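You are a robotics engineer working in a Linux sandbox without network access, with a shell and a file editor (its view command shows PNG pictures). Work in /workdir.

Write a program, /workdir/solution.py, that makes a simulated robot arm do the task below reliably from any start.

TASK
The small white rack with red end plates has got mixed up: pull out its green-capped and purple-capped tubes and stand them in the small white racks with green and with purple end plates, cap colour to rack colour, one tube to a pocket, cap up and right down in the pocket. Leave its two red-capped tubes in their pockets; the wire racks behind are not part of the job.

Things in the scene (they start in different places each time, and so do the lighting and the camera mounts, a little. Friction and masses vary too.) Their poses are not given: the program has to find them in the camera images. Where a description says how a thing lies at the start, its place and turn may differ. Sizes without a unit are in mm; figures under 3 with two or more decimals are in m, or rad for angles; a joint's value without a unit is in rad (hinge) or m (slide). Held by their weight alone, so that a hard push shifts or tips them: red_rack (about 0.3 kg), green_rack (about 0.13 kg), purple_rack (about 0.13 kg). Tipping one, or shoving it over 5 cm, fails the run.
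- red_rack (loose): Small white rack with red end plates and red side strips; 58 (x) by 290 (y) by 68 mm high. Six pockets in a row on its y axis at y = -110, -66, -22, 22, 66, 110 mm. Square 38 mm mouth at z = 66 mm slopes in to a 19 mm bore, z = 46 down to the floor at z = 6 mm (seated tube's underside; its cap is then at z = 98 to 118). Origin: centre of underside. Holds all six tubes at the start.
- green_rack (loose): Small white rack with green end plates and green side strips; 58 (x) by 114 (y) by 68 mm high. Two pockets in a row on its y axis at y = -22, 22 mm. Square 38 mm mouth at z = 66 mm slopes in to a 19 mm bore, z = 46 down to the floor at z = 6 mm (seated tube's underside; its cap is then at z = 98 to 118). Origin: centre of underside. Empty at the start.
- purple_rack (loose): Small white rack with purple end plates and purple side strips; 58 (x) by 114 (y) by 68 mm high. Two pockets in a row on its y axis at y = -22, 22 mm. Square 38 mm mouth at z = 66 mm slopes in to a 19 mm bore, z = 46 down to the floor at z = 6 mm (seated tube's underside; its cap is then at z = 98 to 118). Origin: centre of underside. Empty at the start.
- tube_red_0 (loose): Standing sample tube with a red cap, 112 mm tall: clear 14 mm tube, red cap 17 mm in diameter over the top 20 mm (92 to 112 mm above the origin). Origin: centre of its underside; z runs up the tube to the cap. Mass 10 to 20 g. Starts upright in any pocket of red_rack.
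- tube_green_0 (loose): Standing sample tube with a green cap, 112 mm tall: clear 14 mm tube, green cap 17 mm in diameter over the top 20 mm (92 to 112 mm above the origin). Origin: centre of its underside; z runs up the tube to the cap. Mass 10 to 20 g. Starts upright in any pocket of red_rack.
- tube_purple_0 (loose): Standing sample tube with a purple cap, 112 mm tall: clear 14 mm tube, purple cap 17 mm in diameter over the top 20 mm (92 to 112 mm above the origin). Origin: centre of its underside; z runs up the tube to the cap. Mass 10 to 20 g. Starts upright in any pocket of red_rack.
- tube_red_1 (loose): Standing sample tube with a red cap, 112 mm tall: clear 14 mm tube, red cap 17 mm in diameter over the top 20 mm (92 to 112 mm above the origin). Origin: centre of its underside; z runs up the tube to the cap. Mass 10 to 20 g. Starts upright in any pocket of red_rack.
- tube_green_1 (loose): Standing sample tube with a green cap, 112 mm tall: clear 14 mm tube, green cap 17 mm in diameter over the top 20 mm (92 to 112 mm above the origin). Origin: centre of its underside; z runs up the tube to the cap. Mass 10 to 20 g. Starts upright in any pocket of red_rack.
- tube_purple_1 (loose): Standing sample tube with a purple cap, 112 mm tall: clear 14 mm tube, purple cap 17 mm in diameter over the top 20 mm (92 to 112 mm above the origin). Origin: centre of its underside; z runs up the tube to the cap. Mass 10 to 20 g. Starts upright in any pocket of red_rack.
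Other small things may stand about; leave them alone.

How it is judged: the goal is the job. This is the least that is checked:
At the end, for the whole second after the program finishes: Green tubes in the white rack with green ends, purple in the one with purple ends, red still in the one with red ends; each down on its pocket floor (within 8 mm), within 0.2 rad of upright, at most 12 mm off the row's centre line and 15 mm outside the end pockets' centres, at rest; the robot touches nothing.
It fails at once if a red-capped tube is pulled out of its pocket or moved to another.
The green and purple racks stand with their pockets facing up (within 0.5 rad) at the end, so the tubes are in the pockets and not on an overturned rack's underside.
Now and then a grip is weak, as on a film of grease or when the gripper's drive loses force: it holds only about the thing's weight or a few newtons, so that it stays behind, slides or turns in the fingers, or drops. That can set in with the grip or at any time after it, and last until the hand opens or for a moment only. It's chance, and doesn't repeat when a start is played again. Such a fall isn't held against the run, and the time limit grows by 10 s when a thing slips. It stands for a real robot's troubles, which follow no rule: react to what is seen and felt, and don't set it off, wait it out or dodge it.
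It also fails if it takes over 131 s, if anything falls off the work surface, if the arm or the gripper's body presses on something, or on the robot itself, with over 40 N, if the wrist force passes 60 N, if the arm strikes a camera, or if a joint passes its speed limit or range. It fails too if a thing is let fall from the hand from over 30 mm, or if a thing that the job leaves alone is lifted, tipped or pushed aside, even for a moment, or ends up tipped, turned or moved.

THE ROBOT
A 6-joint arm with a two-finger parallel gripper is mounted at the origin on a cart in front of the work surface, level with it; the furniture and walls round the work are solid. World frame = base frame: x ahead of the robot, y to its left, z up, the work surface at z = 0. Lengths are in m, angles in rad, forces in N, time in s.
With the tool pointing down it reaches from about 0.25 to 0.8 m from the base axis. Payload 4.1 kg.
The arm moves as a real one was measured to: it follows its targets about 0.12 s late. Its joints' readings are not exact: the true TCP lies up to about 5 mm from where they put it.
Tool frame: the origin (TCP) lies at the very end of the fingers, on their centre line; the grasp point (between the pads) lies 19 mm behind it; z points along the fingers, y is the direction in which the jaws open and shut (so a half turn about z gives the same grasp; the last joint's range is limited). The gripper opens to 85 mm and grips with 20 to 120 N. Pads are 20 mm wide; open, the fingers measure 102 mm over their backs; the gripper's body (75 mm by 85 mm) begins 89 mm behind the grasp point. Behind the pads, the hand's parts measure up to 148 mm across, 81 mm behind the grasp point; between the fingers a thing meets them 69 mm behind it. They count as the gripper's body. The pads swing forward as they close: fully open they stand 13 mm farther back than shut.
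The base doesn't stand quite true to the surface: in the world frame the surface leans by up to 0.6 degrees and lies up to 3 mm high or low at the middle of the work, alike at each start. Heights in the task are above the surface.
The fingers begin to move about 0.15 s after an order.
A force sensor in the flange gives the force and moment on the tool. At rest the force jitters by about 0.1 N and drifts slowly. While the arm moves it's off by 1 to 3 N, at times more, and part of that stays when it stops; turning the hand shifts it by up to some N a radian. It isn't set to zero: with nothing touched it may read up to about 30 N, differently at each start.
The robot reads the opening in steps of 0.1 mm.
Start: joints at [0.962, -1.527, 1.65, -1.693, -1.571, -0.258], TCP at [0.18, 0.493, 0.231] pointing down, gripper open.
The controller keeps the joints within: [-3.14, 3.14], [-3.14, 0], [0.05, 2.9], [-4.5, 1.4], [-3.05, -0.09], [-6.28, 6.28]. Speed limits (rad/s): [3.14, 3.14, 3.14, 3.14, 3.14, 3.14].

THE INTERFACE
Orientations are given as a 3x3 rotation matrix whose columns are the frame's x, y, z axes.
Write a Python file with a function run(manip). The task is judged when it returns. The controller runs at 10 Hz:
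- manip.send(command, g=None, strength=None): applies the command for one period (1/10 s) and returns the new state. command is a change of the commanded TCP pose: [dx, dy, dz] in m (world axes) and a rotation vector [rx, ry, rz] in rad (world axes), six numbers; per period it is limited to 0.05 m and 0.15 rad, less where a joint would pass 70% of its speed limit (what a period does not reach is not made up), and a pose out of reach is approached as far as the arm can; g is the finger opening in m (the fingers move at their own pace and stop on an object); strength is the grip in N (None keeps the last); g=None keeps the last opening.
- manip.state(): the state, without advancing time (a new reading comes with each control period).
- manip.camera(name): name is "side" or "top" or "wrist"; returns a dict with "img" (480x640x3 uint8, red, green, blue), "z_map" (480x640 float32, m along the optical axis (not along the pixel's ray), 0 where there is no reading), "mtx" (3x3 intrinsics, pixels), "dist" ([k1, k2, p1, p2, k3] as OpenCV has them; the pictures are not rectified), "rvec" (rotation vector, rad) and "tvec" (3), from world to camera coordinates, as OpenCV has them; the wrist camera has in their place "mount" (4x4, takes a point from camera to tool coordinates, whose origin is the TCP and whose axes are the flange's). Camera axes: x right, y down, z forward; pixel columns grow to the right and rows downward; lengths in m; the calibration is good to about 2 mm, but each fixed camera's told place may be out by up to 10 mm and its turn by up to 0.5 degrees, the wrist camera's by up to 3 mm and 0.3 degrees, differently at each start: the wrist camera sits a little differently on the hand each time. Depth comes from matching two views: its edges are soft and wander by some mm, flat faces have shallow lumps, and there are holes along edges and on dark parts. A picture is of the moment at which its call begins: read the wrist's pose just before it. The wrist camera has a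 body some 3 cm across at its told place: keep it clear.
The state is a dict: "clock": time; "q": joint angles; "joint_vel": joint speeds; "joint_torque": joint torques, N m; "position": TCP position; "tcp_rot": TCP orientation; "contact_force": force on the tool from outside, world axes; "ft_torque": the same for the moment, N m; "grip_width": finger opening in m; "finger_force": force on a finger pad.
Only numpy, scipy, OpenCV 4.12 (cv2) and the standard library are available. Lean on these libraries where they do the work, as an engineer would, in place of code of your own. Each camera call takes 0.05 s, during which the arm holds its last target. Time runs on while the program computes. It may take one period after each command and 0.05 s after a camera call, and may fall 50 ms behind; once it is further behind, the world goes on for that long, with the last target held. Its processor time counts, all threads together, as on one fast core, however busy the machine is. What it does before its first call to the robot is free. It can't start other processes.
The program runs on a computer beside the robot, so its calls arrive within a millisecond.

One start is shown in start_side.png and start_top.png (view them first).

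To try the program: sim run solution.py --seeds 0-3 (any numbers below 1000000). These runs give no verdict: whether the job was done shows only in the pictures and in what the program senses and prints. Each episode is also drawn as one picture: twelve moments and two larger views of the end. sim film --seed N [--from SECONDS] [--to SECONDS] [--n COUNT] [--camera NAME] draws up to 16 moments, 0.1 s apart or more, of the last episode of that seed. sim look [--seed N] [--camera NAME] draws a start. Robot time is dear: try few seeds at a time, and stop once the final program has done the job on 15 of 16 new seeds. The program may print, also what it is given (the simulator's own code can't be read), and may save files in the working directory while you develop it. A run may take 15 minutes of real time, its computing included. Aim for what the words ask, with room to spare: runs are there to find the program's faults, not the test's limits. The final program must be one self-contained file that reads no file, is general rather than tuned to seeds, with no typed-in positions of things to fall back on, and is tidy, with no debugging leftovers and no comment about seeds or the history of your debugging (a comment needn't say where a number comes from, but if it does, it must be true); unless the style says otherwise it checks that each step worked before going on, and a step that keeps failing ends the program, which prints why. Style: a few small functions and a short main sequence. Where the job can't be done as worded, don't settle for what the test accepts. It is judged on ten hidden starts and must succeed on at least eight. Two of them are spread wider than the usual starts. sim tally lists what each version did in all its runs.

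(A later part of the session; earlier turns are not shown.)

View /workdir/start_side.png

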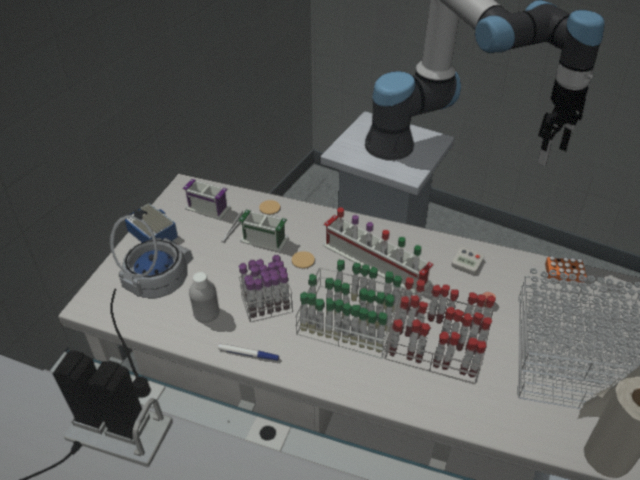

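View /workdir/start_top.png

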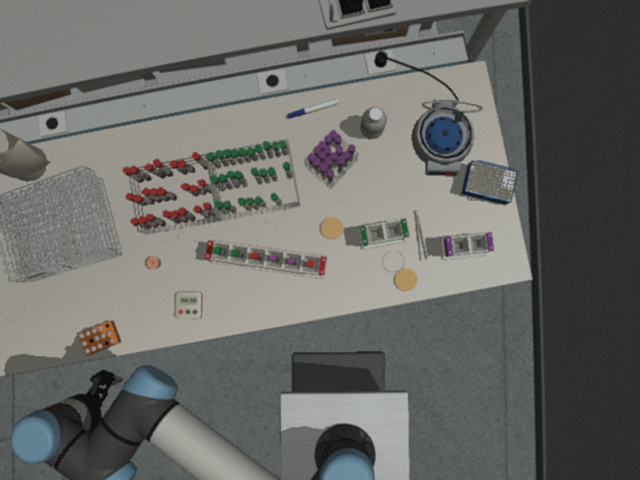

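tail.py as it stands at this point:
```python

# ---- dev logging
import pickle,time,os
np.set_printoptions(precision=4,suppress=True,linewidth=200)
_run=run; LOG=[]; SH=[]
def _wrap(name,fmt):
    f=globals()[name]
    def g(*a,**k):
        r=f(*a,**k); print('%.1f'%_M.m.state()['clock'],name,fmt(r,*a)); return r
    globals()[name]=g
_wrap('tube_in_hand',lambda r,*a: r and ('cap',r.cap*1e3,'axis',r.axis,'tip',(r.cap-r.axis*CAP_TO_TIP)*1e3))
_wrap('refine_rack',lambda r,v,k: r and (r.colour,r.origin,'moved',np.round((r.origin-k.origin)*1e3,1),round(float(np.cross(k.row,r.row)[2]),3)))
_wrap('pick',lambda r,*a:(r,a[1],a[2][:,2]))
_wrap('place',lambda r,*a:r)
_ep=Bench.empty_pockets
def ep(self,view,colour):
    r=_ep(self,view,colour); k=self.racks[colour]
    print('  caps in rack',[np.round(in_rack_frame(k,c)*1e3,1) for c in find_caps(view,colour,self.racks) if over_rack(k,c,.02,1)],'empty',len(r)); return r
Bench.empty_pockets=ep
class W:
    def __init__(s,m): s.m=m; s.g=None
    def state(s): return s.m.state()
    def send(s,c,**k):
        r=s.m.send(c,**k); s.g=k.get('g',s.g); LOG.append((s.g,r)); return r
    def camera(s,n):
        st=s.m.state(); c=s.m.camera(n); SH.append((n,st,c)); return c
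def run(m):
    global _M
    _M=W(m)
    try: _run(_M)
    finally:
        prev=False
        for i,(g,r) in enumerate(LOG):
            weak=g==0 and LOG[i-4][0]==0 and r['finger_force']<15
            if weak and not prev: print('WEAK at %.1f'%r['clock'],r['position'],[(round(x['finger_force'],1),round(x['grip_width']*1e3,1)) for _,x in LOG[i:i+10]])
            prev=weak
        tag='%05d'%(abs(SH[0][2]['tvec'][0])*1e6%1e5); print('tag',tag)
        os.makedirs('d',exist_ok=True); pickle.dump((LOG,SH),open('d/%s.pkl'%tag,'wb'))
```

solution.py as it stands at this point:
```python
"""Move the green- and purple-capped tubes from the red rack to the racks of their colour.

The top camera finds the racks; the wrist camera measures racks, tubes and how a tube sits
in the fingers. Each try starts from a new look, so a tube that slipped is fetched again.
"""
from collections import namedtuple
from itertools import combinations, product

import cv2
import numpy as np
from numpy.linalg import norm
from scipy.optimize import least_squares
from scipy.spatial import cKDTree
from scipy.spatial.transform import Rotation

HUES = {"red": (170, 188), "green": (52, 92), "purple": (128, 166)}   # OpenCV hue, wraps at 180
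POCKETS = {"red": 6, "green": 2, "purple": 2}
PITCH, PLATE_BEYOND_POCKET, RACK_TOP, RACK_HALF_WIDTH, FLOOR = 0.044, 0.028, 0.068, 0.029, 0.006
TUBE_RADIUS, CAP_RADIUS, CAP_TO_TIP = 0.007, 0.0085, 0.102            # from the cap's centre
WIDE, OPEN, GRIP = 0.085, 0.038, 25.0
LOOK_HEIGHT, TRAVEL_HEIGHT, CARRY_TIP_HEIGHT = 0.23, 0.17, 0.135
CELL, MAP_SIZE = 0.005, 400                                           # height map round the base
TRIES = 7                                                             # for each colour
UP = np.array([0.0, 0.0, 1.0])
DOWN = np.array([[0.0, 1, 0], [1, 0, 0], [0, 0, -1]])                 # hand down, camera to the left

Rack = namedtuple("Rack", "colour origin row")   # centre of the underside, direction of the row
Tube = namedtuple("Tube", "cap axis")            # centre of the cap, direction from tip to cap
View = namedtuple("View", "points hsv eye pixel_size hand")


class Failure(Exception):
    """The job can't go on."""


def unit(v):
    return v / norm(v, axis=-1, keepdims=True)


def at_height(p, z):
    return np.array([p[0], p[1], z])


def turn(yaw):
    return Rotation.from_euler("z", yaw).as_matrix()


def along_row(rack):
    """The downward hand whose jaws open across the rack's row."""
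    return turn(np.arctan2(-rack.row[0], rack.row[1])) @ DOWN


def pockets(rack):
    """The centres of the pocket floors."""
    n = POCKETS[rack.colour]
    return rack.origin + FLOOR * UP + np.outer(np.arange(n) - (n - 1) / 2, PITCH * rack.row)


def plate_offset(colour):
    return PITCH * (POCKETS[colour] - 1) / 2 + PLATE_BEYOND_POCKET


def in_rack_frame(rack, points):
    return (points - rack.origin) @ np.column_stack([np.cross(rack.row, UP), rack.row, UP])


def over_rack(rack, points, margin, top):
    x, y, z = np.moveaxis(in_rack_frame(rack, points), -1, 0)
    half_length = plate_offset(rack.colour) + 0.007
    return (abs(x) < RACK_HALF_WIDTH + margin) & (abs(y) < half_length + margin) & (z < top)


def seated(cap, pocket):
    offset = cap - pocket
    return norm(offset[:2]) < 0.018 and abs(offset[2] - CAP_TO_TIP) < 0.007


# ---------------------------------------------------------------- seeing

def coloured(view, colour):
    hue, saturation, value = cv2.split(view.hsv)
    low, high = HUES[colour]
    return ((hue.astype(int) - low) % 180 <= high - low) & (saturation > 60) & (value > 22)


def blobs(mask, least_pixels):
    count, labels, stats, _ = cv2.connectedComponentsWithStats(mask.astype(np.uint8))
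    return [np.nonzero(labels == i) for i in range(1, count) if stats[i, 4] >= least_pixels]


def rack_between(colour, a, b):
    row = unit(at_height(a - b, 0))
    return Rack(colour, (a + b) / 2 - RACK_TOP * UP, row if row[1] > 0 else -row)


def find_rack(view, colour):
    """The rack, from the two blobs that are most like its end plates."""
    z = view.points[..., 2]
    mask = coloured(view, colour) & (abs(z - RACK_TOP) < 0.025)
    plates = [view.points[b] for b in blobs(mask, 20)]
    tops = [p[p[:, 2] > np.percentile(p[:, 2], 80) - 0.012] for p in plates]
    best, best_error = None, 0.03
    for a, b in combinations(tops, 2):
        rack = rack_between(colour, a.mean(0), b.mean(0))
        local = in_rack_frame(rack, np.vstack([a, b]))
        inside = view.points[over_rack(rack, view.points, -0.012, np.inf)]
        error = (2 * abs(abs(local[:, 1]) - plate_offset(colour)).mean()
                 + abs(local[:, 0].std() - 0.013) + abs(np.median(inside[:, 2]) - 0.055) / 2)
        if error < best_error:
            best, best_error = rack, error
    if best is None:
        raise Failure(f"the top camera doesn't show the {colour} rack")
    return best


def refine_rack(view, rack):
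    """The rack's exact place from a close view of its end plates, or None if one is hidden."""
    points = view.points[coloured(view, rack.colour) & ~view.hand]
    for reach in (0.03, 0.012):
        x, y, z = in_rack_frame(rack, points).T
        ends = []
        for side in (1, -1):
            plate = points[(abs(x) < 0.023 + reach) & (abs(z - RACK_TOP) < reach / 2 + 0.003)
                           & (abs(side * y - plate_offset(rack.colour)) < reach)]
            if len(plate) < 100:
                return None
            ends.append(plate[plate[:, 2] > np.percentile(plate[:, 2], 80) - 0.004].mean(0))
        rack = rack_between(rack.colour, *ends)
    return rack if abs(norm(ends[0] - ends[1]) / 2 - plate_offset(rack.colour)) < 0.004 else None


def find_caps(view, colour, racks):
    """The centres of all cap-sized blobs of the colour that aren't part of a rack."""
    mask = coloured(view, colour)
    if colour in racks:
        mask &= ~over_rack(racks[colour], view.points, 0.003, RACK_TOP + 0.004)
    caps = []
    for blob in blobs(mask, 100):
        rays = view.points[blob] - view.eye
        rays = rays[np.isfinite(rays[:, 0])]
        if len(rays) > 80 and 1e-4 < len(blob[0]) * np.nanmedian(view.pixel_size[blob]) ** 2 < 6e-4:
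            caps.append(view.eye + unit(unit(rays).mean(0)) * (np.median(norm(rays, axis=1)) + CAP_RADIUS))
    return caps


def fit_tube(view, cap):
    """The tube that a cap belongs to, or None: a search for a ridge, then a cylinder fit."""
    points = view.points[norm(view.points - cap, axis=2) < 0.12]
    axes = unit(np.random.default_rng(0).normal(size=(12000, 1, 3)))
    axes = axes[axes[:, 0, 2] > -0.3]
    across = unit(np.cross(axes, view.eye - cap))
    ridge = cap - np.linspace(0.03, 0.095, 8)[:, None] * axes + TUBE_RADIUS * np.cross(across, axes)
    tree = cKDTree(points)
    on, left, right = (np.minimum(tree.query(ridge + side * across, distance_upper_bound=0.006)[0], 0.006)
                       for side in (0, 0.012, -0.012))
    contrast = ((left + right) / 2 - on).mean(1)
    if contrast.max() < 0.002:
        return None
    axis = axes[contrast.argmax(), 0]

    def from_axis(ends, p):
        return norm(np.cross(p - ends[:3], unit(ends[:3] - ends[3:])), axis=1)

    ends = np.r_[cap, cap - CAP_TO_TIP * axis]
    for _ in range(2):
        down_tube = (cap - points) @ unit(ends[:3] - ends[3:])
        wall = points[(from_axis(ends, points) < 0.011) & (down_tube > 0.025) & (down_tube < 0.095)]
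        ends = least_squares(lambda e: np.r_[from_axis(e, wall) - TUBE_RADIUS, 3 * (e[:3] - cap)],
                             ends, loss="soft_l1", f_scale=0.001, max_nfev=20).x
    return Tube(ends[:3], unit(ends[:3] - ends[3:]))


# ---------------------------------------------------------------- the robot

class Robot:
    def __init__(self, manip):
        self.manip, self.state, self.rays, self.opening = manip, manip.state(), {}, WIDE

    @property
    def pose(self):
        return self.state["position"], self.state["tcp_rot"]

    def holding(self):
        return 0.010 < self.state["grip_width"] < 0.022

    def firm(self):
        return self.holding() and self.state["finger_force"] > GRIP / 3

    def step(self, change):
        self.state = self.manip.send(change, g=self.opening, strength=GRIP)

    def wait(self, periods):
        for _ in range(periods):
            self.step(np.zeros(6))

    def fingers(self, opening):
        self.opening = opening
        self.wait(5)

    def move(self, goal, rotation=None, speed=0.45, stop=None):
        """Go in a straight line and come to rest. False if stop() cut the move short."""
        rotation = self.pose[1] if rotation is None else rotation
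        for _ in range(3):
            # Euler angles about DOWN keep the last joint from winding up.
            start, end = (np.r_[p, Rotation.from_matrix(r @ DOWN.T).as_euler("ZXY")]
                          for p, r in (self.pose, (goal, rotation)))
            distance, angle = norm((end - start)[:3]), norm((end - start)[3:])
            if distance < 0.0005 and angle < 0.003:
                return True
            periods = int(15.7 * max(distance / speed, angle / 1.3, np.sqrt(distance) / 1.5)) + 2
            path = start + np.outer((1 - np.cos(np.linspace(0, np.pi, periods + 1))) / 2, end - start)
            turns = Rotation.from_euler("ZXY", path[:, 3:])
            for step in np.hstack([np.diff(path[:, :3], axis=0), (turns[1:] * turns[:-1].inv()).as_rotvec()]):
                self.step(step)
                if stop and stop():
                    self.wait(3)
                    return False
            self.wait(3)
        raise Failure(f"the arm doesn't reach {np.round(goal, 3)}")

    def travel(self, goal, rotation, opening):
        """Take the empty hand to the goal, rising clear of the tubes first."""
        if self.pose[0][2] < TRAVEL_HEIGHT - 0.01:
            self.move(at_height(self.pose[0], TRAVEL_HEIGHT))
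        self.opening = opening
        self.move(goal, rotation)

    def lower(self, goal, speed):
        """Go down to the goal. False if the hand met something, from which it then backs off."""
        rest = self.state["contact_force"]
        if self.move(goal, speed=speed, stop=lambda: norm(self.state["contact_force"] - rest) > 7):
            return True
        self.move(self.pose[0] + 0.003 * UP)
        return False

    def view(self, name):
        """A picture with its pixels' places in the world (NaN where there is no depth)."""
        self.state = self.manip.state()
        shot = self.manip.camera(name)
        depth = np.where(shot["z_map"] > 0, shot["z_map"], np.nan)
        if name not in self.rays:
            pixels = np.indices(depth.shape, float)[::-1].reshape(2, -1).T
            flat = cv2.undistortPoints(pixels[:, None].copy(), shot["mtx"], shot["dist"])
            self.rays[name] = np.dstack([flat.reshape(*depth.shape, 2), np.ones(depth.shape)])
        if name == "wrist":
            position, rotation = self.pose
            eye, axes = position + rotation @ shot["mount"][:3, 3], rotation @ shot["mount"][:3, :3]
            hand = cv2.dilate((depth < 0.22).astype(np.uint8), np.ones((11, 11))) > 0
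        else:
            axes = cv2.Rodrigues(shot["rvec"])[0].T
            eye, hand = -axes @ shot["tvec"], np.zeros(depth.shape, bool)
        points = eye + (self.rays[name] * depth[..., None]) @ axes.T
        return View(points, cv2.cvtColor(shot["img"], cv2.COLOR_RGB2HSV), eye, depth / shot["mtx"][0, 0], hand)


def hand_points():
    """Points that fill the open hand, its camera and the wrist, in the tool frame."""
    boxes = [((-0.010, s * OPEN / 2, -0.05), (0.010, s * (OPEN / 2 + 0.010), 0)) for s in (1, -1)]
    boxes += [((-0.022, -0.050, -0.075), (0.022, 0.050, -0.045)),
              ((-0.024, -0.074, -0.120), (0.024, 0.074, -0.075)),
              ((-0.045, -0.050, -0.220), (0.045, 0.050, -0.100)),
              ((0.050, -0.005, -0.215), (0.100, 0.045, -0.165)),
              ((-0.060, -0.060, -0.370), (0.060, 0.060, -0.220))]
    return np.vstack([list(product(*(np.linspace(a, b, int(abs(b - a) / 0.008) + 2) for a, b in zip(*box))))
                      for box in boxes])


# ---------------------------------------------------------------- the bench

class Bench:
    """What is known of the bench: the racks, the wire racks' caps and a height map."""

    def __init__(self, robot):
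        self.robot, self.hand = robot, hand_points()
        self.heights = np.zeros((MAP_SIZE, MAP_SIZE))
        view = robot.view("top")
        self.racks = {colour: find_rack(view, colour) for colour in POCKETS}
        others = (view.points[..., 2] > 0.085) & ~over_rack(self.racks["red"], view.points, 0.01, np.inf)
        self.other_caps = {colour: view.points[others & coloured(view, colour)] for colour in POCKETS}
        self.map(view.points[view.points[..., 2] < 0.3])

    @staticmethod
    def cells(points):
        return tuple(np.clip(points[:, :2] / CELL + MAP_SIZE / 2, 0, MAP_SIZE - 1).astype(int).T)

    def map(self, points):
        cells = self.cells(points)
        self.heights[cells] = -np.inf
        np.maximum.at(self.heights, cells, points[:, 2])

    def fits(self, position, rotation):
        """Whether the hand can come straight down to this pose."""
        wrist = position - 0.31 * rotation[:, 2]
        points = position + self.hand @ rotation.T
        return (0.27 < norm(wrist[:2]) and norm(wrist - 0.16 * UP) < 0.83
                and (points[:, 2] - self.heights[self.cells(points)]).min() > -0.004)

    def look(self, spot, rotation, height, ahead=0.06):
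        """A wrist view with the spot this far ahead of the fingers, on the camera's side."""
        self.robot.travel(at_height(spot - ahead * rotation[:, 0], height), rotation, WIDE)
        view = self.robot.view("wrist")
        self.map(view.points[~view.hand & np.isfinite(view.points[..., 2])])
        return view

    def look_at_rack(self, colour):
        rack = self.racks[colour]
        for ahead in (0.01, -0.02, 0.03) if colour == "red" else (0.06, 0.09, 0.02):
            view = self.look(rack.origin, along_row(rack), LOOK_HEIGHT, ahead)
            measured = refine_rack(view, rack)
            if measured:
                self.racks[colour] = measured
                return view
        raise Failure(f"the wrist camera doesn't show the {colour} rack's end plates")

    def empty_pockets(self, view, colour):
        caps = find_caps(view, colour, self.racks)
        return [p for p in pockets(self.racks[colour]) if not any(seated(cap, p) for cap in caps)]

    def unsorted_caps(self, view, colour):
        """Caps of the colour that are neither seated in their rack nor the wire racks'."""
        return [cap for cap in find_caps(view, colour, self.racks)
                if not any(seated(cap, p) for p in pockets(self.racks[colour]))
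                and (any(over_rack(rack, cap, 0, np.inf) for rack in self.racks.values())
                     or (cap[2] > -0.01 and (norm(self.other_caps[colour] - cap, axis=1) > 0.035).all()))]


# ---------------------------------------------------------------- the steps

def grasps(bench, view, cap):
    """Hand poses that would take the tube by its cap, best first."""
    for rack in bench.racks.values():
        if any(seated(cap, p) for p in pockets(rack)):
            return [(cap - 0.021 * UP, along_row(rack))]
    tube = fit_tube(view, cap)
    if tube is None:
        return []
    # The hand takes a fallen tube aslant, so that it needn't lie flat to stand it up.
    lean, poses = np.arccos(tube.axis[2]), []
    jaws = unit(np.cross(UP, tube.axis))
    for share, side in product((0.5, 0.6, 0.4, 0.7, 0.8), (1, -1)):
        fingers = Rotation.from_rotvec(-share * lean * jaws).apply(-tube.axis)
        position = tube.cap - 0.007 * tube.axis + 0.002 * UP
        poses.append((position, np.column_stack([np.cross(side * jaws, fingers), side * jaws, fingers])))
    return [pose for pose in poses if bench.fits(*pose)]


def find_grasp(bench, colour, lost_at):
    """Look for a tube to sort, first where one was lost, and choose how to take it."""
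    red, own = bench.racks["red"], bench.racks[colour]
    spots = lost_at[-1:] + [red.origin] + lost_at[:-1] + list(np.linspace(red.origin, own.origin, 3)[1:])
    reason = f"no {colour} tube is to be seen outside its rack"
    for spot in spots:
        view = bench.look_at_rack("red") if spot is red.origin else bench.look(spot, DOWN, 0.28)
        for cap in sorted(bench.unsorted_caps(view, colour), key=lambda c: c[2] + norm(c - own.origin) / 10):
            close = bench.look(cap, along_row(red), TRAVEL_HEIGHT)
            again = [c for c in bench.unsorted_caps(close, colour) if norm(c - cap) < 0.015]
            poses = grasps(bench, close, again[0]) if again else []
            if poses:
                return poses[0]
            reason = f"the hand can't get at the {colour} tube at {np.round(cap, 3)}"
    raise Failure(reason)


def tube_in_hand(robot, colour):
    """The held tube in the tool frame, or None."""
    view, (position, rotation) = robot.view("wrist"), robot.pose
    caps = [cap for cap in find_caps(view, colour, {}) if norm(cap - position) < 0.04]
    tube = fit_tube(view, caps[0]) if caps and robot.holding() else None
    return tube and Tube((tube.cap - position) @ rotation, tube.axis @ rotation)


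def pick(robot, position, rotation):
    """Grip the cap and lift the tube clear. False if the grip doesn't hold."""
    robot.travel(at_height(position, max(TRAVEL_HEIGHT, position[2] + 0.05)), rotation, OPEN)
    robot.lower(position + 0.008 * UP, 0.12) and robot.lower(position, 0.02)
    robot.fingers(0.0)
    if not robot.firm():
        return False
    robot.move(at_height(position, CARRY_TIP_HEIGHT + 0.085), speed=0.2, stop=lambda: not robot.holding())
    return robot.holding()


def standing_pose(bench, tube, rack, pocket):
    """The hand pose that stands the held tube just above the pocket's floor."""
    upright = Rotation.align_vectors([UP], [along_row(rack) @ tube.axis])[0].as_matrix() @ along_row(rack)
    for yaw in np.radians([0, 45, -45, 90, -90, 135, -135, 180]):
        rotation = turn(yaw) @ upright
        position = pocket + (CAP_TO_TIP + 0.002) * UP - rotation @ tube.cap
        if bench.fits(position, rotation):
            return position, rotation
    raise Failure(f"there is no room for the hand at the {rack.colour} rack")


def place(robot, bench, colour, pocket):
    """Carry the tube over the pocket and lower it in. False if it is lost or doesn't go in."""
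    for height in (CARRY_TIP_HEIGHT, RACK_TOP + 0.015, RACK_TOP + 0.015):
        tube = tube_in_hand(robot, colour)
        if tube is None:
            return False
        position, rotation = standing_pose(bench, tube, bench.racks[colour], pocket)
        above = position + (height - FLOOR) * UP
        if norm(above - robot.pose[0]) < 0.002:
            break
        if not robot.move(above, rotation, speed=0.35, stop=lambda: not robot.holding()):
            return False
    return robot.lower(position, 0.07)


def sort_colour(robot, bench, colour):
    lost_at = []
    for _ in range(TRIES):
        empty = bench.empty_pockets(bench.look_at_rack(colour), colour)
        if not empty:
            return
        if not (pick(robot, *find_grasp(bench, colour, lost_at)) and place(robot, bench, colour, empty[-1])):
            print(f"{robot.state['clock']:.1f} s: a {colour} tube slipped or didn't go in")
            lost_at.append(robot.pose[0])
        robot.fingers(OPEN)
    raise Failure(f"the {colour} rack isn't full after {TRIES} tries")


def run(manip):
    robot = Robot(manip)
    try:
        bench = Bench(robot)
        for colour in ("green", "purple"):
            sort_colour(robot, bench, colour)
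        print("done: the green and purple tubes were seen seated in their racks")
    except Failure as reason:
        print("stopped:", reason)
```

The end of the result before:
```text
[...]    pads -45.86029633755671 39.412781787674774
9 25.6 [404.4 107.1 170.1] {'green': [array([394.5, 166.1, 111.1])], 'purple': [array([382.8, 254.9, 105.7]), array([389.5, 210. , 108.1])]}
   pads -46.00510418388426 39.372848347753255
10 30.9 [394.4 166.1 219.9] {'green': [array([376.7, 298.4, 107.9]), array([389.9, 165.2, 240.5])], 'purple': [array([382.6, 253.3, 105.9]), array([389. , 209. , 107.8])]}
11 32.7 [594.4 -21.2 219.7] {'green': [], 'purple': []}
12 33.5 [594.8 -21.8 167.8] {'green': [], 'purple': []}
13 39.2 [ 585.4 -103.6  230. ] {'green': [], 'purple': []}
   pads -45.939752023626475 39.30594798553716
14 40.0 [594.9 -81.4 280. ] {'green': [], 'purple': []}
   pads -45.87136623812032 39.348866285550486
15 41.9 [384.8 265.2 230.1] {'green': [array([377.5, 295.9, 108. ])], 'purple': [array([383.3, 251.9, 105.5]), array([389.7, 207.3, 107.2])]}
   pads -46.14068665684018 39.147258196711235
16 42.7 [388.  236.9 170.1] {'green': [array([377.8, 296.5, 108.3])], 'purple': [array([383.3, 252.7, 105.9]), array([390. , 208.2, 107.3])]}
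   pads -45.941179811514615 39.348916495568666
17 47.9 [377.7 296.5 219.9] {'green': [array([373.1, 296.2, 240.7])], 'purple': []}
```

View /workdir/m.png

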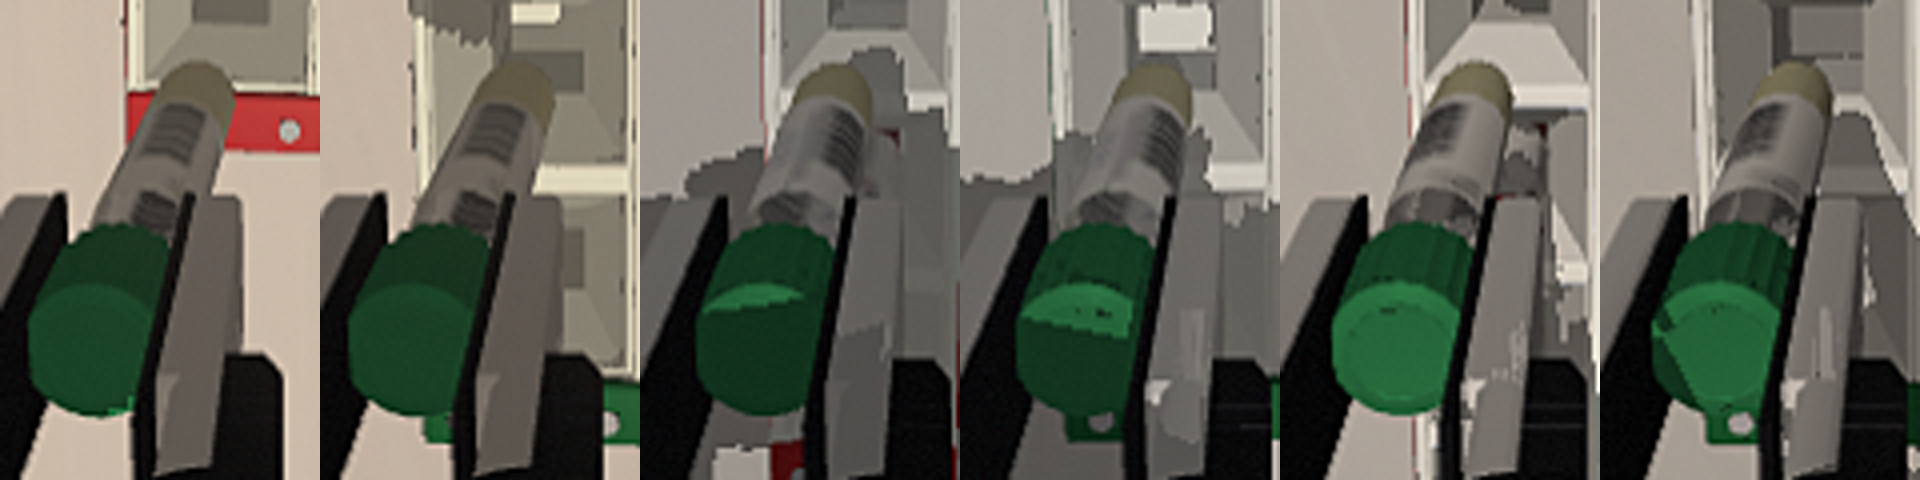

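```bash
cd /workdir; python3 - <<'E'
s=open('solution.py').read()
def R(a,b):
    global s
    assert s.count(a)==1,a
    s=s.replace(a,b)
def B(a,b,new):
    global s
    i=s.index(a); j=s.index(b,i); s=s[:i]+new+s[j:]
R("0.038, 25.0","0.038, 20.0")
R("TUBE_RADIUS, CAP_RADIUS, CAP_TO_TIP = 0.007, 0.0085, 0.102            # from the cap's centre","TUBE_RADIUS, CAP_DEPTH, CAP_TO_TIP = 0.007, 0.010, 0.102              # from the cap's centre")
B("def find_caps","    caps = []",'''def find_caps(view, mask):
    """The centres of the mask's cap-sized blobs."""
''')
R("+ CAP_RADIUS))","+ CAP_DEPTH))")
B("    def from_axis","# -------",'''    def tube(p):
        return Tube(cap + p[:3], unit(axis + p[3:]))

    def from_axis(p, q):
        return norm(np.cross(q - tube(p).cap, tube(p).axis), axis=1)

    fit = np.zeros(6)
    for _ in range(2):
        along = (cap - points) @ tube(fit).axis
        wall = points[(from_axis(fit, points) < 0.011) & (along > 0.025) & (along < 0.095)]
        fit = least_squares(lambda p: np.r_[from_axis(p, wall) - TUBE_RADIUS, 3 * p[:3], 0.01 * p[3:]],
                            fit, loss="soft_l1", f_scale=0.001, max_nfev=20).x
    return tube(fit)


''')
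R("self.manip, self.state, self.rays, self.opening = manip, manip.state(), {}, WIDE",
"""self.manip, self.state, self.opening = manip, manip.state(), WIDE
        self.rays, self.camera_error = {}, np.zeros(3)""")
B("    def lower","    def view",'''    def lower(self, goal, speed):
        """Go down to the goal. False if the hand meets something or its grip gives way."""
        rest, grip = self.state["contact_force"], (self.firm() + self.holding())
        if self.move(goal, speed=speed, stop=lambda: norm(self.state["contact_force"] - rest) > 7
                     or self.firm() + self.holding() < grip):
            return True
        self.move(self.pose[0] + 0.002 * UP)
        return False

    def centre_camera(self):
        """Correct the wrist camera's told place, so that it sees the open pads either side of the TCP."""
        points = self.view("wrist").points
        x, y, z = ((points - self.pose[0]) @ self.pose[1]).reshape(-1, 3).T
        pads = y[(abs(x) < 0.006) & (abs(y) < 0.05) & (abs(z + 0.028) < 0.008)]
        if min((pads > 0).sum(), (pads < 0).sum()) < 20:
            raise Failure("the wrist camera doesn't show the open fingers")
        self.camera_error[1] += (np.median(pads[pads > 0]) + np.median(pads[pads < 0])) / 2

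''')
R('''            eye, axes = position + rotation @ shot["mount"][:3, 3], rotation @ shot["mount"][:3, :3]
''','''            eye = position + rotation @ (shot["mount"][:3, 3] - self.camera_error)
            axes = rotation @ shot["mount"][:3, :3]
''')
R("return 0.010 < self.state[\"grip_width\"] < 0.022","return bool(0.010 < self.state[\"grip_width\"] < 0.022)")
R("return self.holding() and self.state[\"finger_force\"] > GRIP / 3","return self.holding() and bool(self.state[\"finger_force\"] > GRIP / 3)")
R("height, ahead=0.06):","height, ahead):")
R('''(0.01, -0.02, 0.03) if colour == "red" else (0.06, 0.09, 0.02):''',"(0.015, 0.05, -0.02):")
B("    def empty_pockets","    def unsorted",'''    def caps(self, view, colour):
        on_rack = over_rack(self.racks[colour], view.points, 0.003, RACK_TOP + 0.004)
        return find_caps(view, coloured(view, colour) & ~on_rack)

    def empty_pockets(self, colour):
        caps = self.caps(self.look_at_rack(colour), colour)
        return [p for p in pockets(self.racks[colour]) if not any(seated(cap, p) for cap in caps)]

''')
R("for cap in find_caps(view, colour, self.racks)\n","for cap in self.caps(view, colour)\n")
R("bench.look(spot, DOWN, 0.28)","bench.look(spot, DOWN, 0.28, 0.06)")
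R("bench.look(cap, along_row(red), TRAVEL_HEIGHT)","bench.look(cap, along_row(red), TRAVEL_HEIGHT, 0.03)")
B("def tube_in_hand","def standing_pose",'''def cap_in_hand(robot, colour):
    """A wrist view and the held cap's place in the world."""
    for _ in range(3):
        view = robot.view("wrist")
        caps = find_caps(view, coloured(view, colour) & (norm(view.points - robot.pose[0], axis=2) < 0.055))
        if caps:
            return view, min(caps, key=lambda cap: norm(cap - robot.pose[0] + 0.015 * robot.pose[1][:, 2]))
        robot.wait(2)
    return view, None


def pick(robot, position, rotation):
    """Grip the cap and lift the tube clear. False, with the tube put back, if the grip is weak."""
    robot.travel(at_height(position, max(TRAVEL_HEIGHT, position[2] + 0.05)), rotation, OPEN)
    if robot.lower(position + 0.008 * UP, 0.12):
        robot.lower(position, 0.02)
    robot.fingers(0.0)
    position = robot.pose[0]
    if robot.firm() and robot.move(at_height(position, CARRY_TIP_HEIGHT + 0.085), speed=0.2,
                                   stop=lambda: not robot.firm()):
        return True
    if robot.holding():
        robot.lower(position, 0.05)
    return False


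''')
B("def standing_pose","def run",'''def standing_pose(robot, bench, tube, rack, pocket):
    """The hand pose that stands the held tube just above the pocket's floor."""
    cap, axis = (tube.cap - robot.pose[0]) @ robot.pose[1], tube.axis @ robot.pose[1]
    upright = Rotation.align_vectors([UP], [along_row(rack) @ axis])[0].as_matrix() @ along_row(rack)
    for yaw in np.radians([0, 45, -45, 90, -90, 135, -135, 180]):
        rotation = turn(yaw) @ upright
        position = pocket + (CAP_TO_TIP + 0.003) * UP - rotation @ cap
        if bench.fits(position, rotation):
            return position, rotation
    raise Failure(f"there is no room for the hand at the {rack.colour} rack")


def aim(robot, bench, colour, pocket, tip_height):
    """See how the tube sits in the fingers and hold it upright over the pocket. False if that fails."""
    view, cap = cap_in_hand(robot, colour)
    tube = None if cap is None else fit_tube(view, cap)
    if tube is None:
        return False
    position, rotation = standing_pose(robot, bench, tube, bench.racks[colour], pocket)
    return robot.move(position + (tip_height - FLOOR - 0.003) * UP, rotation, 0.35, lambda: not robot.holding())


def place(robot, bench, colour, pocket):
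    """Carry the tube to the pocket and lower it until it is seen down. False if it is lost."""
    for _ in range(4):
        if all(aim(robot, bench, colour, pocket, tip) for tip in (CARRY_TIP_HEIGHT, MOUTH_TIP_HEIGHT)):
            robot.lower(robot.pose[0] - (MOUTH_TIP_HEIGHT - FLOOR - 0.003) * UP, 0.06)
            cap = cap_in_hand(robot, colour)[1]
            if cap is not None and seated(cap - 0.003 * UP, pocket):
                return True
        if not robot.holding():
            return False
        robot.move(at_height(robot.pose[0], CARRY_TIP_HEIGHT + 0.085), speed=0.2)
    raise Failure(f"the {colour} tube in the hand won't go into its pocket")


def sort_colour(robot, bench, colour):
    """Fill the rack of this colour."""
    empty, lost_at = bench.empty_pockets(colour), []
    for _ in range(TRIES):
        lifted = pick(robot, *find_grasp(bench, colour, lost_at))
        if not (lifted and place(robot, bench, colour, empty[-1])):
            print(f"{robot.state['clock']:.1f} s: a {colour} tube slipped")
            lost_at.append(robot.pose[0])
        robot.fingers(OPEN)
        if lifted:
            empty = bench.empty_pockets(colour)
        if not empty:
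            return
    raise Failure(f"the {colour} rack isn't full after {TRIES} tries")


''')
R("LOOK_HEIGHT, TRAVEL_HEIGHT, CARRY_TIP_HEIGHT = 0.23, 0.17, 0.135","LOOK_HEIGHT, TRAVEL_HEIGHT = 0.23, 0.17                               # of the TCP\nCARRY_TIP_HEIGHT, MOUTH_TIP_HEIGHT = 0.135, 0.08                      # of the held tube's tip")
R("        bench = Bench(robot)\n","        robot.centre_camera()\n        bench = Bench(robot)\n")
open('solution.py','w').write(s)

s=open('tail.py').read()
B("_wrap('tube_in_hand'","_wrap('refine",'''def _t(r,v,c):
    st=_M.m.state(); p,Q=st['position'],st['tcp_rot']
    if r is None: return None
    if norm(c-p)>.04: return 'LYING',r
    return 'cap',np.round((r.cap-p)@Q*1e3,1),'axis',np.round(r.axis@Q,3),'tip',np.round((r.cap-r.axis*CAP_TO_TIP-p)@Q*1e3,1)
_wrap('fit_tube',_t)
''')
B("_ep=","class W",'''_ep=Bench.caps
def ep(self,view,colour):
    r=_ep(self,view,colour); k=self.racks[colour]
    q=[np.round(in_rack_frame(k,c)*1e3,1) for c in r if over_rack(k,c,.02,1)]
    if q and norm(view.eye[:2]-k.origin[:2])<.12: print('  caps in rack',colour,q)
    return r
Bench.caps=ep
''')
R("abs(SH[0][2]['tvec'][0])","abs(SH[1][2]['tvec'][0])")
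R("r['finger_force']<15","r['finger_force']<12")
open('tail.py','w').write(s)
E
cat solution.py tail.py > dbg.py; sim run dbg.py --seeds 1-4 | sed 's/array//g'
```

```text
seed 1: ran (68.22 s, 0.82 s of it while the program computed)
  peaks (forces smoothed over 0.04 s; joint_speed as a share of its limit): {'wrist_N': 1.98, 'joint_speed': 0.34}
  printed:
    3.2 refine_rack ('green', ([ 0.5912, -0.0441,  0.0017]), 'moved', ([ -1. , -12.9,   5.3]), 0.084)
    5.1 refine_rack ('red', ([ 0.3872,  0.2753, -0.0008]), 'moved', ([  5.3, -12.6,  -1.4]), 0.024)
    11.2 pick (True, ([0.4034, 0.1672, 0.0883]), ([ 0.,  0., -1.]))
    11.4 fit_tube ('cap', ([  0.2,   0.4, -20.7]), 'axis', ([ 0.011,  0.013, -1.   ]), 'tip', ([-1. , -0.9, 81.3]))
    13.2 fit_tube ('cap', ([  0.1,   0.1, -20.7]), 'axis', ([ 0.01 ,  0.014, -1.   ]), 'tip', ([-0.9, -1.3, 81.3]))
    16.2 place True
    18.2 refine_rack ('green', ([ 0.592 , -0.044 ,  0.0016]), 'moved', ([ 0.8,  0.1, -0.1]), -0.022)
      caps in rack green [([ -0.1,  24.2, 109. ])]
    20.0 refine_rack ('red', ([ 0.385 ,  0.2748, -0.0009]), 'moved', ([-2.2, -0.5, -0.1]), -0.017)
    25.9 pick (True, ([0.3825, 0.297 , 0.0857]), ([ 0.,  0., -1.]))
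    26.0 fit_tube ('cap', ([  0.5,  -0.2, -21. ]), 'axis', ([ 0.015, -0.002, -1.   ]), 'tip', ([-1., -0., 81.]))
    28.4 fit_tube ('cap', ([  0.5,   0.2, -21. ]), 'axis', ([ 0.017,  0.009, -1.   ]), 'tip', ([-1.2, -0.7, 81. ]))
    31.4 place True
    33.4 refine_rack ('green', ([ 0.5918, -0.0441,  0.0017]), 'moved', ([-0.2, -0.1,  0.1]), -0.002)
      caps in rack green [([ -0. ,  22.4, 108.7]), ([ -0.1, -22.6, 107.5])]
    34.5 refine_rack ('purple', ([ 0.5361, -0.246 ,  0.0031]), 'moved', ([ -0.3, -12.8,   3.8]), 0.039)
    36.9 refine_rack ('red', ([ 0.3847,  0.2748, -0.001 ]), 'moved', ([-0.3,  0. , -0.1]), -0.0)
    42.9 pick (True, ([0.3959, 0.21  , 0.0856]), ([ 0.,  0., -1.]))
    43.0 fit_tube ('cap', ([  0.6,   0.2, -21. ]), 'axis', ([ 0.016,  0.005, -1.   ]), 'tip', ([-1. , -0.3, 80.9]))
    45.6 fit_tube ('cap', ([  0.5,   0.2, -20.9]), 'axis', ([ 0.013,  0.008, -1.   ]), 'tip', ([-0.8, -0.6, 81.1]))
    48.6 place True
    50.6 refine_rack ('purple', ([ 0.5366, -0.2459,  0.0031]), 'moved', ([ 0.5,  0.1, -0.1]), -0.001)
      caps in rack purple [([ -1. ,  21.5, 106.8])]
    52.9 refine_rack ('red', ([ 0.3851,  0.2747, -0.001 ]), 'moved', ([ 0.4, -0.1, -0. ]), 0.003)
    58.9 pick (True, ([0.3885, 0.2535, 0.0837]), ([ 0.,  0., -1.]))
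    59.0 fit_tube ('cap', ([  0.7,  -0. , -21. ]), 'axis', ([ 0.014,  0.007, -1.   ]), 'tip', ([-0.7, -0.7, 81. ]))
    61.9 fit_tube ('cap', ([  0.6,   0.3, -20.9]), 'axis', ([ 0.014,  0.012, -1.   ]), 'tip', ([-0.8, -0.9, 81.1]))
    65.0 place True
    66.9 refine_rack ('purple', ([ 0.5367, -0.2456,  0.0033]), 'moved', ([0.1, 0.3, 0.2]), -0.006)
      caps in rack purple [([ -0.8,  22.1, 106.5]), ([ -0.2, -24. , 104.7])]
    done: the green and purple tubes were seen seated in their racks
    tag 52078
seed 2: ran (67.18 s, 0.78 s of it while the program computed)
  peaks (forces smoothed over 0.04 s; joint_speed as a share of its limit): {'wrist_N': 1.91, 'joint_speed': 0.29}
  printed:
    3.4 refine_rack ('green', ([ 0.6256, -0.0925,  0.0026]), 'moved', ([-12.2,  -3.8,  -1.4]), 0.046)
    4.9 refine_rack ('red', ([0.4404, 0.135 , 0.0008]), 'moved', ([-9.1, -6.3, -5. ]), 0.024)
    10.8 pick (True, ([0.4469, 0.1997, 0.0878]), ([ 0.,  0., -1.]))
    10.9 fit_tube ('cap', ([  1.7,  -1. , -20.7]), 'axis', ([ 0.033, -0.012, -0.999]), 'tip', ([-1.7,  0.2, 81.2]))
    12.9 fit_tube ('cap', ([  1.3,  -0.3, -20.6]), 'axis', ([ 0.027, -0.005, -1.   ]), 'tip', ([-1.5,  0.2, 81.4]))
    15.9 place True
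    17.9 refine_rack ('green', ([ 0.6256, -0.0922,  0.0024]), 'moved', ([ 0. ,  0.3, -0.2]), 0.001)
      caps in rack green [([ -0.5,  25.2, 109.1])]
    19.4 refine_rack ('red', ([0.4399, 0.1353, 0.0007]), 'moved', ([-0.5,  0.3, -0.1]), -0.006)
    25.4 pick (True, ([0.455 , 0.2435, 0.0862]), ([ 0.,  0., -1.]))
    25.5 fit_tube ('cap', ([  1.2,  -1.1, -20.5]), 'axis', ([ 0.026, -0.018, -1.   ]), 'tip', ([-1.5,  0.7, 81.4]))
    27.8 fit_tube ('cap', ([  1.2,  -0.5, -20.4]), 'axis', ([ 0.028, -0.005, -1.   ]), 'tip', ([-1.7, -0. , 81.6]))
    30.9 place True
    32.8 refine_rack ('green', ([ 0.6258, -0.0923,  0.0024]), 'moved', ([ 0.1, -0.1,  0.1]), -0.005)
      caps in rack green [([ -1. ,  23. , 108.8]), ([ -2.1, -22.1, 107.3])]
    34.3 refine_rack ('purple', ([ 0.5066, -0.3412,  0.0043]), 'moved', ([-8.6, -1.1, -0.9]), -0.043)
    36.4 refine_rack ('red', ([0.439 , 0.1357, 0.0007]), 'moved', ([-0.9,  0.4,  0. ]), 0.001)
    42.5 pick (True, ([0.4289, 0.0705, 0.0852]), ([ 0.,  0., -1.]))
    42.6 fit_tube ('cap', ([  0.5,  -1.4, -20.5]), 'axis', ([ 0.018, -0.02 , -1.   ]), 'tip', ([-1.3,  0.6, 81.5]))
    44.9 fit_tube ('cap', ([  0.8,  -1.5, -20.4]), 'axis', ([ 0.026, -0.019, -0.999]), 'tip', ([-1.9,  0.5, 81.5]))
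    47.9 place True
    49.9 refine_rack ('purple', ([ 0.5064, -0.3412,  0.0043]), 'moved', ([-0.2, -0. , -0. ]), 0.003)
      caps in rack purple [([ -2.3,  24.8, 105. ])]
    52.0 refine_rack ('red', ([0.4395, 0.1354, 0.0007]), 'moved', ([ 0.6, -0.3,  0. ]), -0.003)
    57.9 pick (True, ([0.4351, 0.1145, 0.0863]), ([ 0.,  0., -1.]))
    58.1 fit_tube ('cap', ([  1.2,  -0.7, -20.6]), 'axis', ([ 0.026, -0.01 , -1.   ]), 'tip', ([-1.4,  0.3, 81.4]))
    60.8 fit_tube ('cap', ([  0.9,  -0.8, -20.4]), 'axis', ([ 0.021, -0.01 , -1.   ]), 'tip', ([-1.2,  0.2, 81.5]))
    63.8 place True
    65.8 refine_rack ('purple', ([ 0.5067, -0.3415,  0.0044]), 'moved', ([ 0.3, -0.3,  0. ]), 0.005)
      caps in rack purple [([ -1. ,  23.8, 104.9]), ([ -1.1, -23.4, 106.2])]
    done: the green and purple tubes were seen seated in their racks
    tag 58870
seed 3: stopped at 80.26 s: the program stopped with an error, or used up its computing time (80.26 s, 0.51 s of it while the program computed)
  peaks (forces smoothed over 0.04 s; joint_speed as a share of its limit): {'wrist_N': 2.01, 'joint_speed': 0.36}
  printed:
    Traceback (most recent call last):
      File "/workdir/dbg.py", line 513, in run
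        os.makedirs('d',exist_ok=True); pickle.dump((LOG,SH),open('d/%s.pkl'%tag,'wb'))
                                        ~~~~~~~~~~~^^^^^^^^^^^^^^^^^^^^^^^^^^^^^^^^^^^^
    OSError: [Errno 27] File too large
    3.5 refine_rack ('green', ([ 0.6499, -0.1102,  0.0036]), 'moved', ([-4.1,  8.5, -7.5]), -0.048)
    5.0 refine_rack ('red', ([0.4599, 0.11  , 0.002 ]), 'moved', ([-2.9,  8.4, -9.5]), 0.017)
    11.0 pick (True, ([0.4613, 0.045 , 0.0889]), ([ 0.,  0., -1.]))
    11.1 fit_tube ('cap', ([  0.1,   0.3, -20.7]), 'axis', ([ 0.005,  0.005, -1.   ]), 'tip', ([-0.4, -0.2, 81.3]))
    12.7 fit_tube ('cap', ([  0.8,   1.1, -20.7]), 'axis', ([ 0.015,  0.019, -1.   ]), 'tip', ([-0.7, -0.9, 81.3]))
    15.7 place True
    17.7 refine_rack ('green', ([ 0.65  , -0.1106,  0.0036]), 'moved', ([ 0.1, -0.4,  0. ]), 0.007)
      caps in rack green [([  1.3,  24. , 107.5])]
    19.1 refine_rack ('red', ([0.4593, 0.11  , 0.0018]), 'moved', ([-0.6, -0.1, -0.1]), -0.009)
    25.1 pick (True, ([0.4568, 0.2187, 0.0893]), ([ 0.,  0., -1.]))
    25.1 fit_tube ('cap', ([  0.8,   1. , -20.6]), 'axis', ([ 0.014,  0.016, -1.   ]), 'tip', ([-0.6, -0.6, 81.4]))
    27.5 fit_tube ('cap', ([  1.3,   0.6, -20.4]), 'axis', ([ 0.02 ,  0.011, -1.   ]), 'tip', ([-0.8, -0.5, 81.6]))
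    30.5 place True
    32.5 refine_rack ('green', ([ 0.6509, -0.1109,  0.0038]), 'moved', ([ 1. , -0.2,  0.2]), 0.012)
      caps in rack green [([ -0.8,  22.7, 107.3]), ([ -2.6, -24.8, 108.4])]
    33.7 refine_rack ('purple', ([ 0.5516, -0.3006,  0.0051]), 'moved', ([ -3.8,   9.1, -10.9]), 0.032)
    35.8 refine_rack ('red', ([0.46  , 0.1101, 0.0019]), 'moved', ([0.8, 0.2, 0.1]), 0.007)
    41.2 pick (False, ([0.4625, 0.0015, 0.0868]), ([ 0.,  0., -1.]))
    41.2 s: a purple tube slipped
    48.8 pick (False, ([0.4628, 0.0014, 0.0869]), ([ 0.,  0., -1.]))
    48.8 s: a purple tube slipped
    57.0 pick (True, ([0.4627, 0.0016, 0.0869]), ([ 0.,  0., -1.]))
    57.1 fit_tube ('cap', ([  1. ,   0.3, -20.7]), 'axis', ([ 0.018,  0.004, -1.   ]), 'tip', ([-0.9, -0.1, 81.3]))
    59.0 fit_tube ('cap', ([  1. ,   0.7, -20.7]), 'axis', ([ 0.014,  0.012, -1.   ]), 'tip', ([-0.5, -0.5, 81.3]))
    62.0 place True
    64.0 refine_rack ('purple', ([ 0.5518, -0.3006,  0.005 ]), 'moved', ([ 0.2, -0. , -0.1]), -0.012)
      caps in rack purple [([ -0.7,  22.2, 105.2])]
    66.5 refine_rack ('red', ([0.4585, 0.1099, 0.0018]), 'moved', ([-1.5, -0.3, -0.1]), -0.015)
    72.3 pick (True, ([0.4574, 0.1755, 0.087 ]), ([ 0.,  0., -1.]))
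    72.5 fit_tube ('cap', ([  0.9,   0.6, -20.8]), 'axis', ([ 0.019,  0.005, -1.   ]), 'tip', ([-1. ,  0.1, 81.2]))
    75.3 fit_tube ('cap', ([  0.6,   0.6, -20.8]), 'axis', ([ 0.01,  0.01, -1.  ]), 'tip', ([-0.4, -0.4, 81.2]))
    78.3 place True
    80.3 refine_rack ('purple', ([ 0.5519, -0.3007,  0.0052]), 'moved', ([ 0.2, -0.1,  0.2]), 0.027)
      caps in rack purple [([ -0.1,  22.4, 104.9]), ([ -1.4, -23.7, 106.1])]
    done: the green and purple tubes were seen seated in their racks
    WEAK at 40.4 [0.4624 0.0015 0.0872] [(2.3, 17.2), (0.6, 17.3), (1.0, 17.3), (1.0, 17.3), (1.0, 17.3), (1.0, 17.3), (1.0, 17.3), (1.0, 17.3), (1.0, 17.3), (1.0, 17.3)]
    WEAK at 48.0 [0.4627 0.0014 0.0873] [(2.3, 17.2), (0.4, 17.3), (0.5, 17.3), (0.5, 17.3), (0.5, 17.3), (0.5, 17.3), (0.5, 17.3), (0.5, 17.3), (0.5, 17.3), (0.5, 17.3)]
    tag 43682
seed 4: ran (70.78 s, 0.88 s of it while the program computed)
  peaks (forces smoothed over 0.04 s; joint_speed as a share of its limit): {'wrist_N': 1.91, 'joint_speed': 0.33}
  printed:
    3.5 refine_rack ('green', ([ 0.6054, -0.1612,  0.0006]), 'moved', ([ 5.5, -1.1,  3.3]), -0.018)
    5.5 refine_rack ('red', ([ 0.4848,  0.2378, -0.0024]), 'moved', ([ 4.8, -4.1,  0.3]), 0.024)
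    11.5 pick (True, ([0.4671, 0.1306, 0.0865]), ([ 0.,  0., -1.]))
    11.6 fit_tube ('cap', ([  0.6,  -0.2, -20.5]), 'axis', ([ 0.013, -0.002, -1.   ]), 'tip', ([-0.7,  0. , 81.5]))
    13.6 fit_tube ('cap', ([  0.6,  -0.3, -20.5]), 'axis', ([ 0.014, -0.006, -1.   ]), 'tip', ([-0.7,  0.3, 81.5]))
    16.6 place True
    18.6 refine_rack ('green', ([ 0.6059, -0.1617,  0.0006]), 'moved', ([ 0.5, -0.5, -0.1]), 0.01)
      caps in rack green [([ -1.4,  22.2, 108.8])]
    20.5 refine_rack ('red', ([ 0.4826,  0.2381, -0.0025]), 'moved', ([-2.2,  0.3, -0.1]), -0.017)
    26.6 pick (True, ([0.4998, 0.3457, 0.0833]), ([ 0.,  0., -1.]))
    26.8 fit_tube ('cap', ([  0.8,   0.9, -20.7]), 'axis', ([ 0.019,  0.008, -1.   ]), 'tip', ([-1.1,  0.1, 81.3]))
    29.8 fit_tube ('cap', ([  1.1,   0.5, -20.6]), 'axis', ([ 0.024,  0.002, -1.   ]), 'tip', ([-1.4,  0.3, 81.4]))
    32.9 place True
    34.8 refine_rack ('green', ([ 0.6061, -0.1616,  0.0006]), 'moved', ([0.2, 0.2, 0.1]), -0.015)
      caps in rack green [([ -1.7,  22.9, 108.8]), ([ -0.1, -22.4, 107.4])]
    36.1 refine_rack ('purple', ([ 0.5198, -0.3595,  0.002 ]), 'moved', ([ 8. , -2.2,  1.3]), 0.016)
    38.6 refine_rack ('red', ([ 0.4832,  0.2381, -0.0025]), 'moved', ([ 0.7,  0. , -0.1]), 0.002)
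    44.7 pick (True, ([0.4738, 0.1724, 0.0821]), ([ 0.,  0., -1.]))
    44.7 fit_tube ('cap', ([  1.2,   0.1, -20.8]), 'axis', ([ 0.027,  0.001, -1.   ]), 'tip', ([-1.6, -0. , 81.2]))
    47.5 fit_tube ('cap', ([  0.6,  -0.3, -20.8]), 'axis', ([ 0.018, -0.008, -1.   ]), 'tip', ([-1.2,  0.5, 81.2]))
    50.6 place True
    52.5 refine_rack ('purple', ([ 0.5204, -0.3596,  0.002 ]), 'moved', ([ 0.7, -0.1, -0. ]), 0.01)
      caps in rack purple [([ -0.9,  22.7, 105.1])]
    55.1 refine_rack ('red', ([ 0.483 ,  0.2381, -0.0025]), 'moved', ([-0.2,  0. ,  0. ]), 0.003)
    61.0 pick (True, ([0.4808, 0.2164, 0.0834]), ([ 0.,  0., -1.]))
    61.2 fit_tube ('cap', ([  1.1,  -0.3, -20.7]), 'axis', ([ 0.023, -0.002, -1.   ]), 'tip', ([-1.2, -0.1, 81.3]))
    64.4 fit_tube ('cap', ([  1.1,   0.5, -20.6]), 'axis', ([ 0.023,  0.009, -1.   ]), 'tip', ([-1.2, -0.4, 81.3]))
    67.5 place True
    69.4 refine_rack ('purple', ([ 0.5202, -0.3594,  0.0022]), 'moved', ([-0.2,  0.2,  0.2]), -0.006)
      caps in rack purple [([ -1.2,  22.7, 104.9]), ([ -1.2, -23.3, 106.1])]
    done: the green and purple tubes were seen seated in their racks
    tag 52625
seed 1 drawn, picture: /workdir/pics/film_11_1.png
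seed 2 drawn, picture: /workdir/pics/film_11_2.png
seed 3 drawn, picture: /workdir/pics/film_11_3.png
seed 4 drawn, picture: /workdir/pics/film_11_4.png
4 run
```

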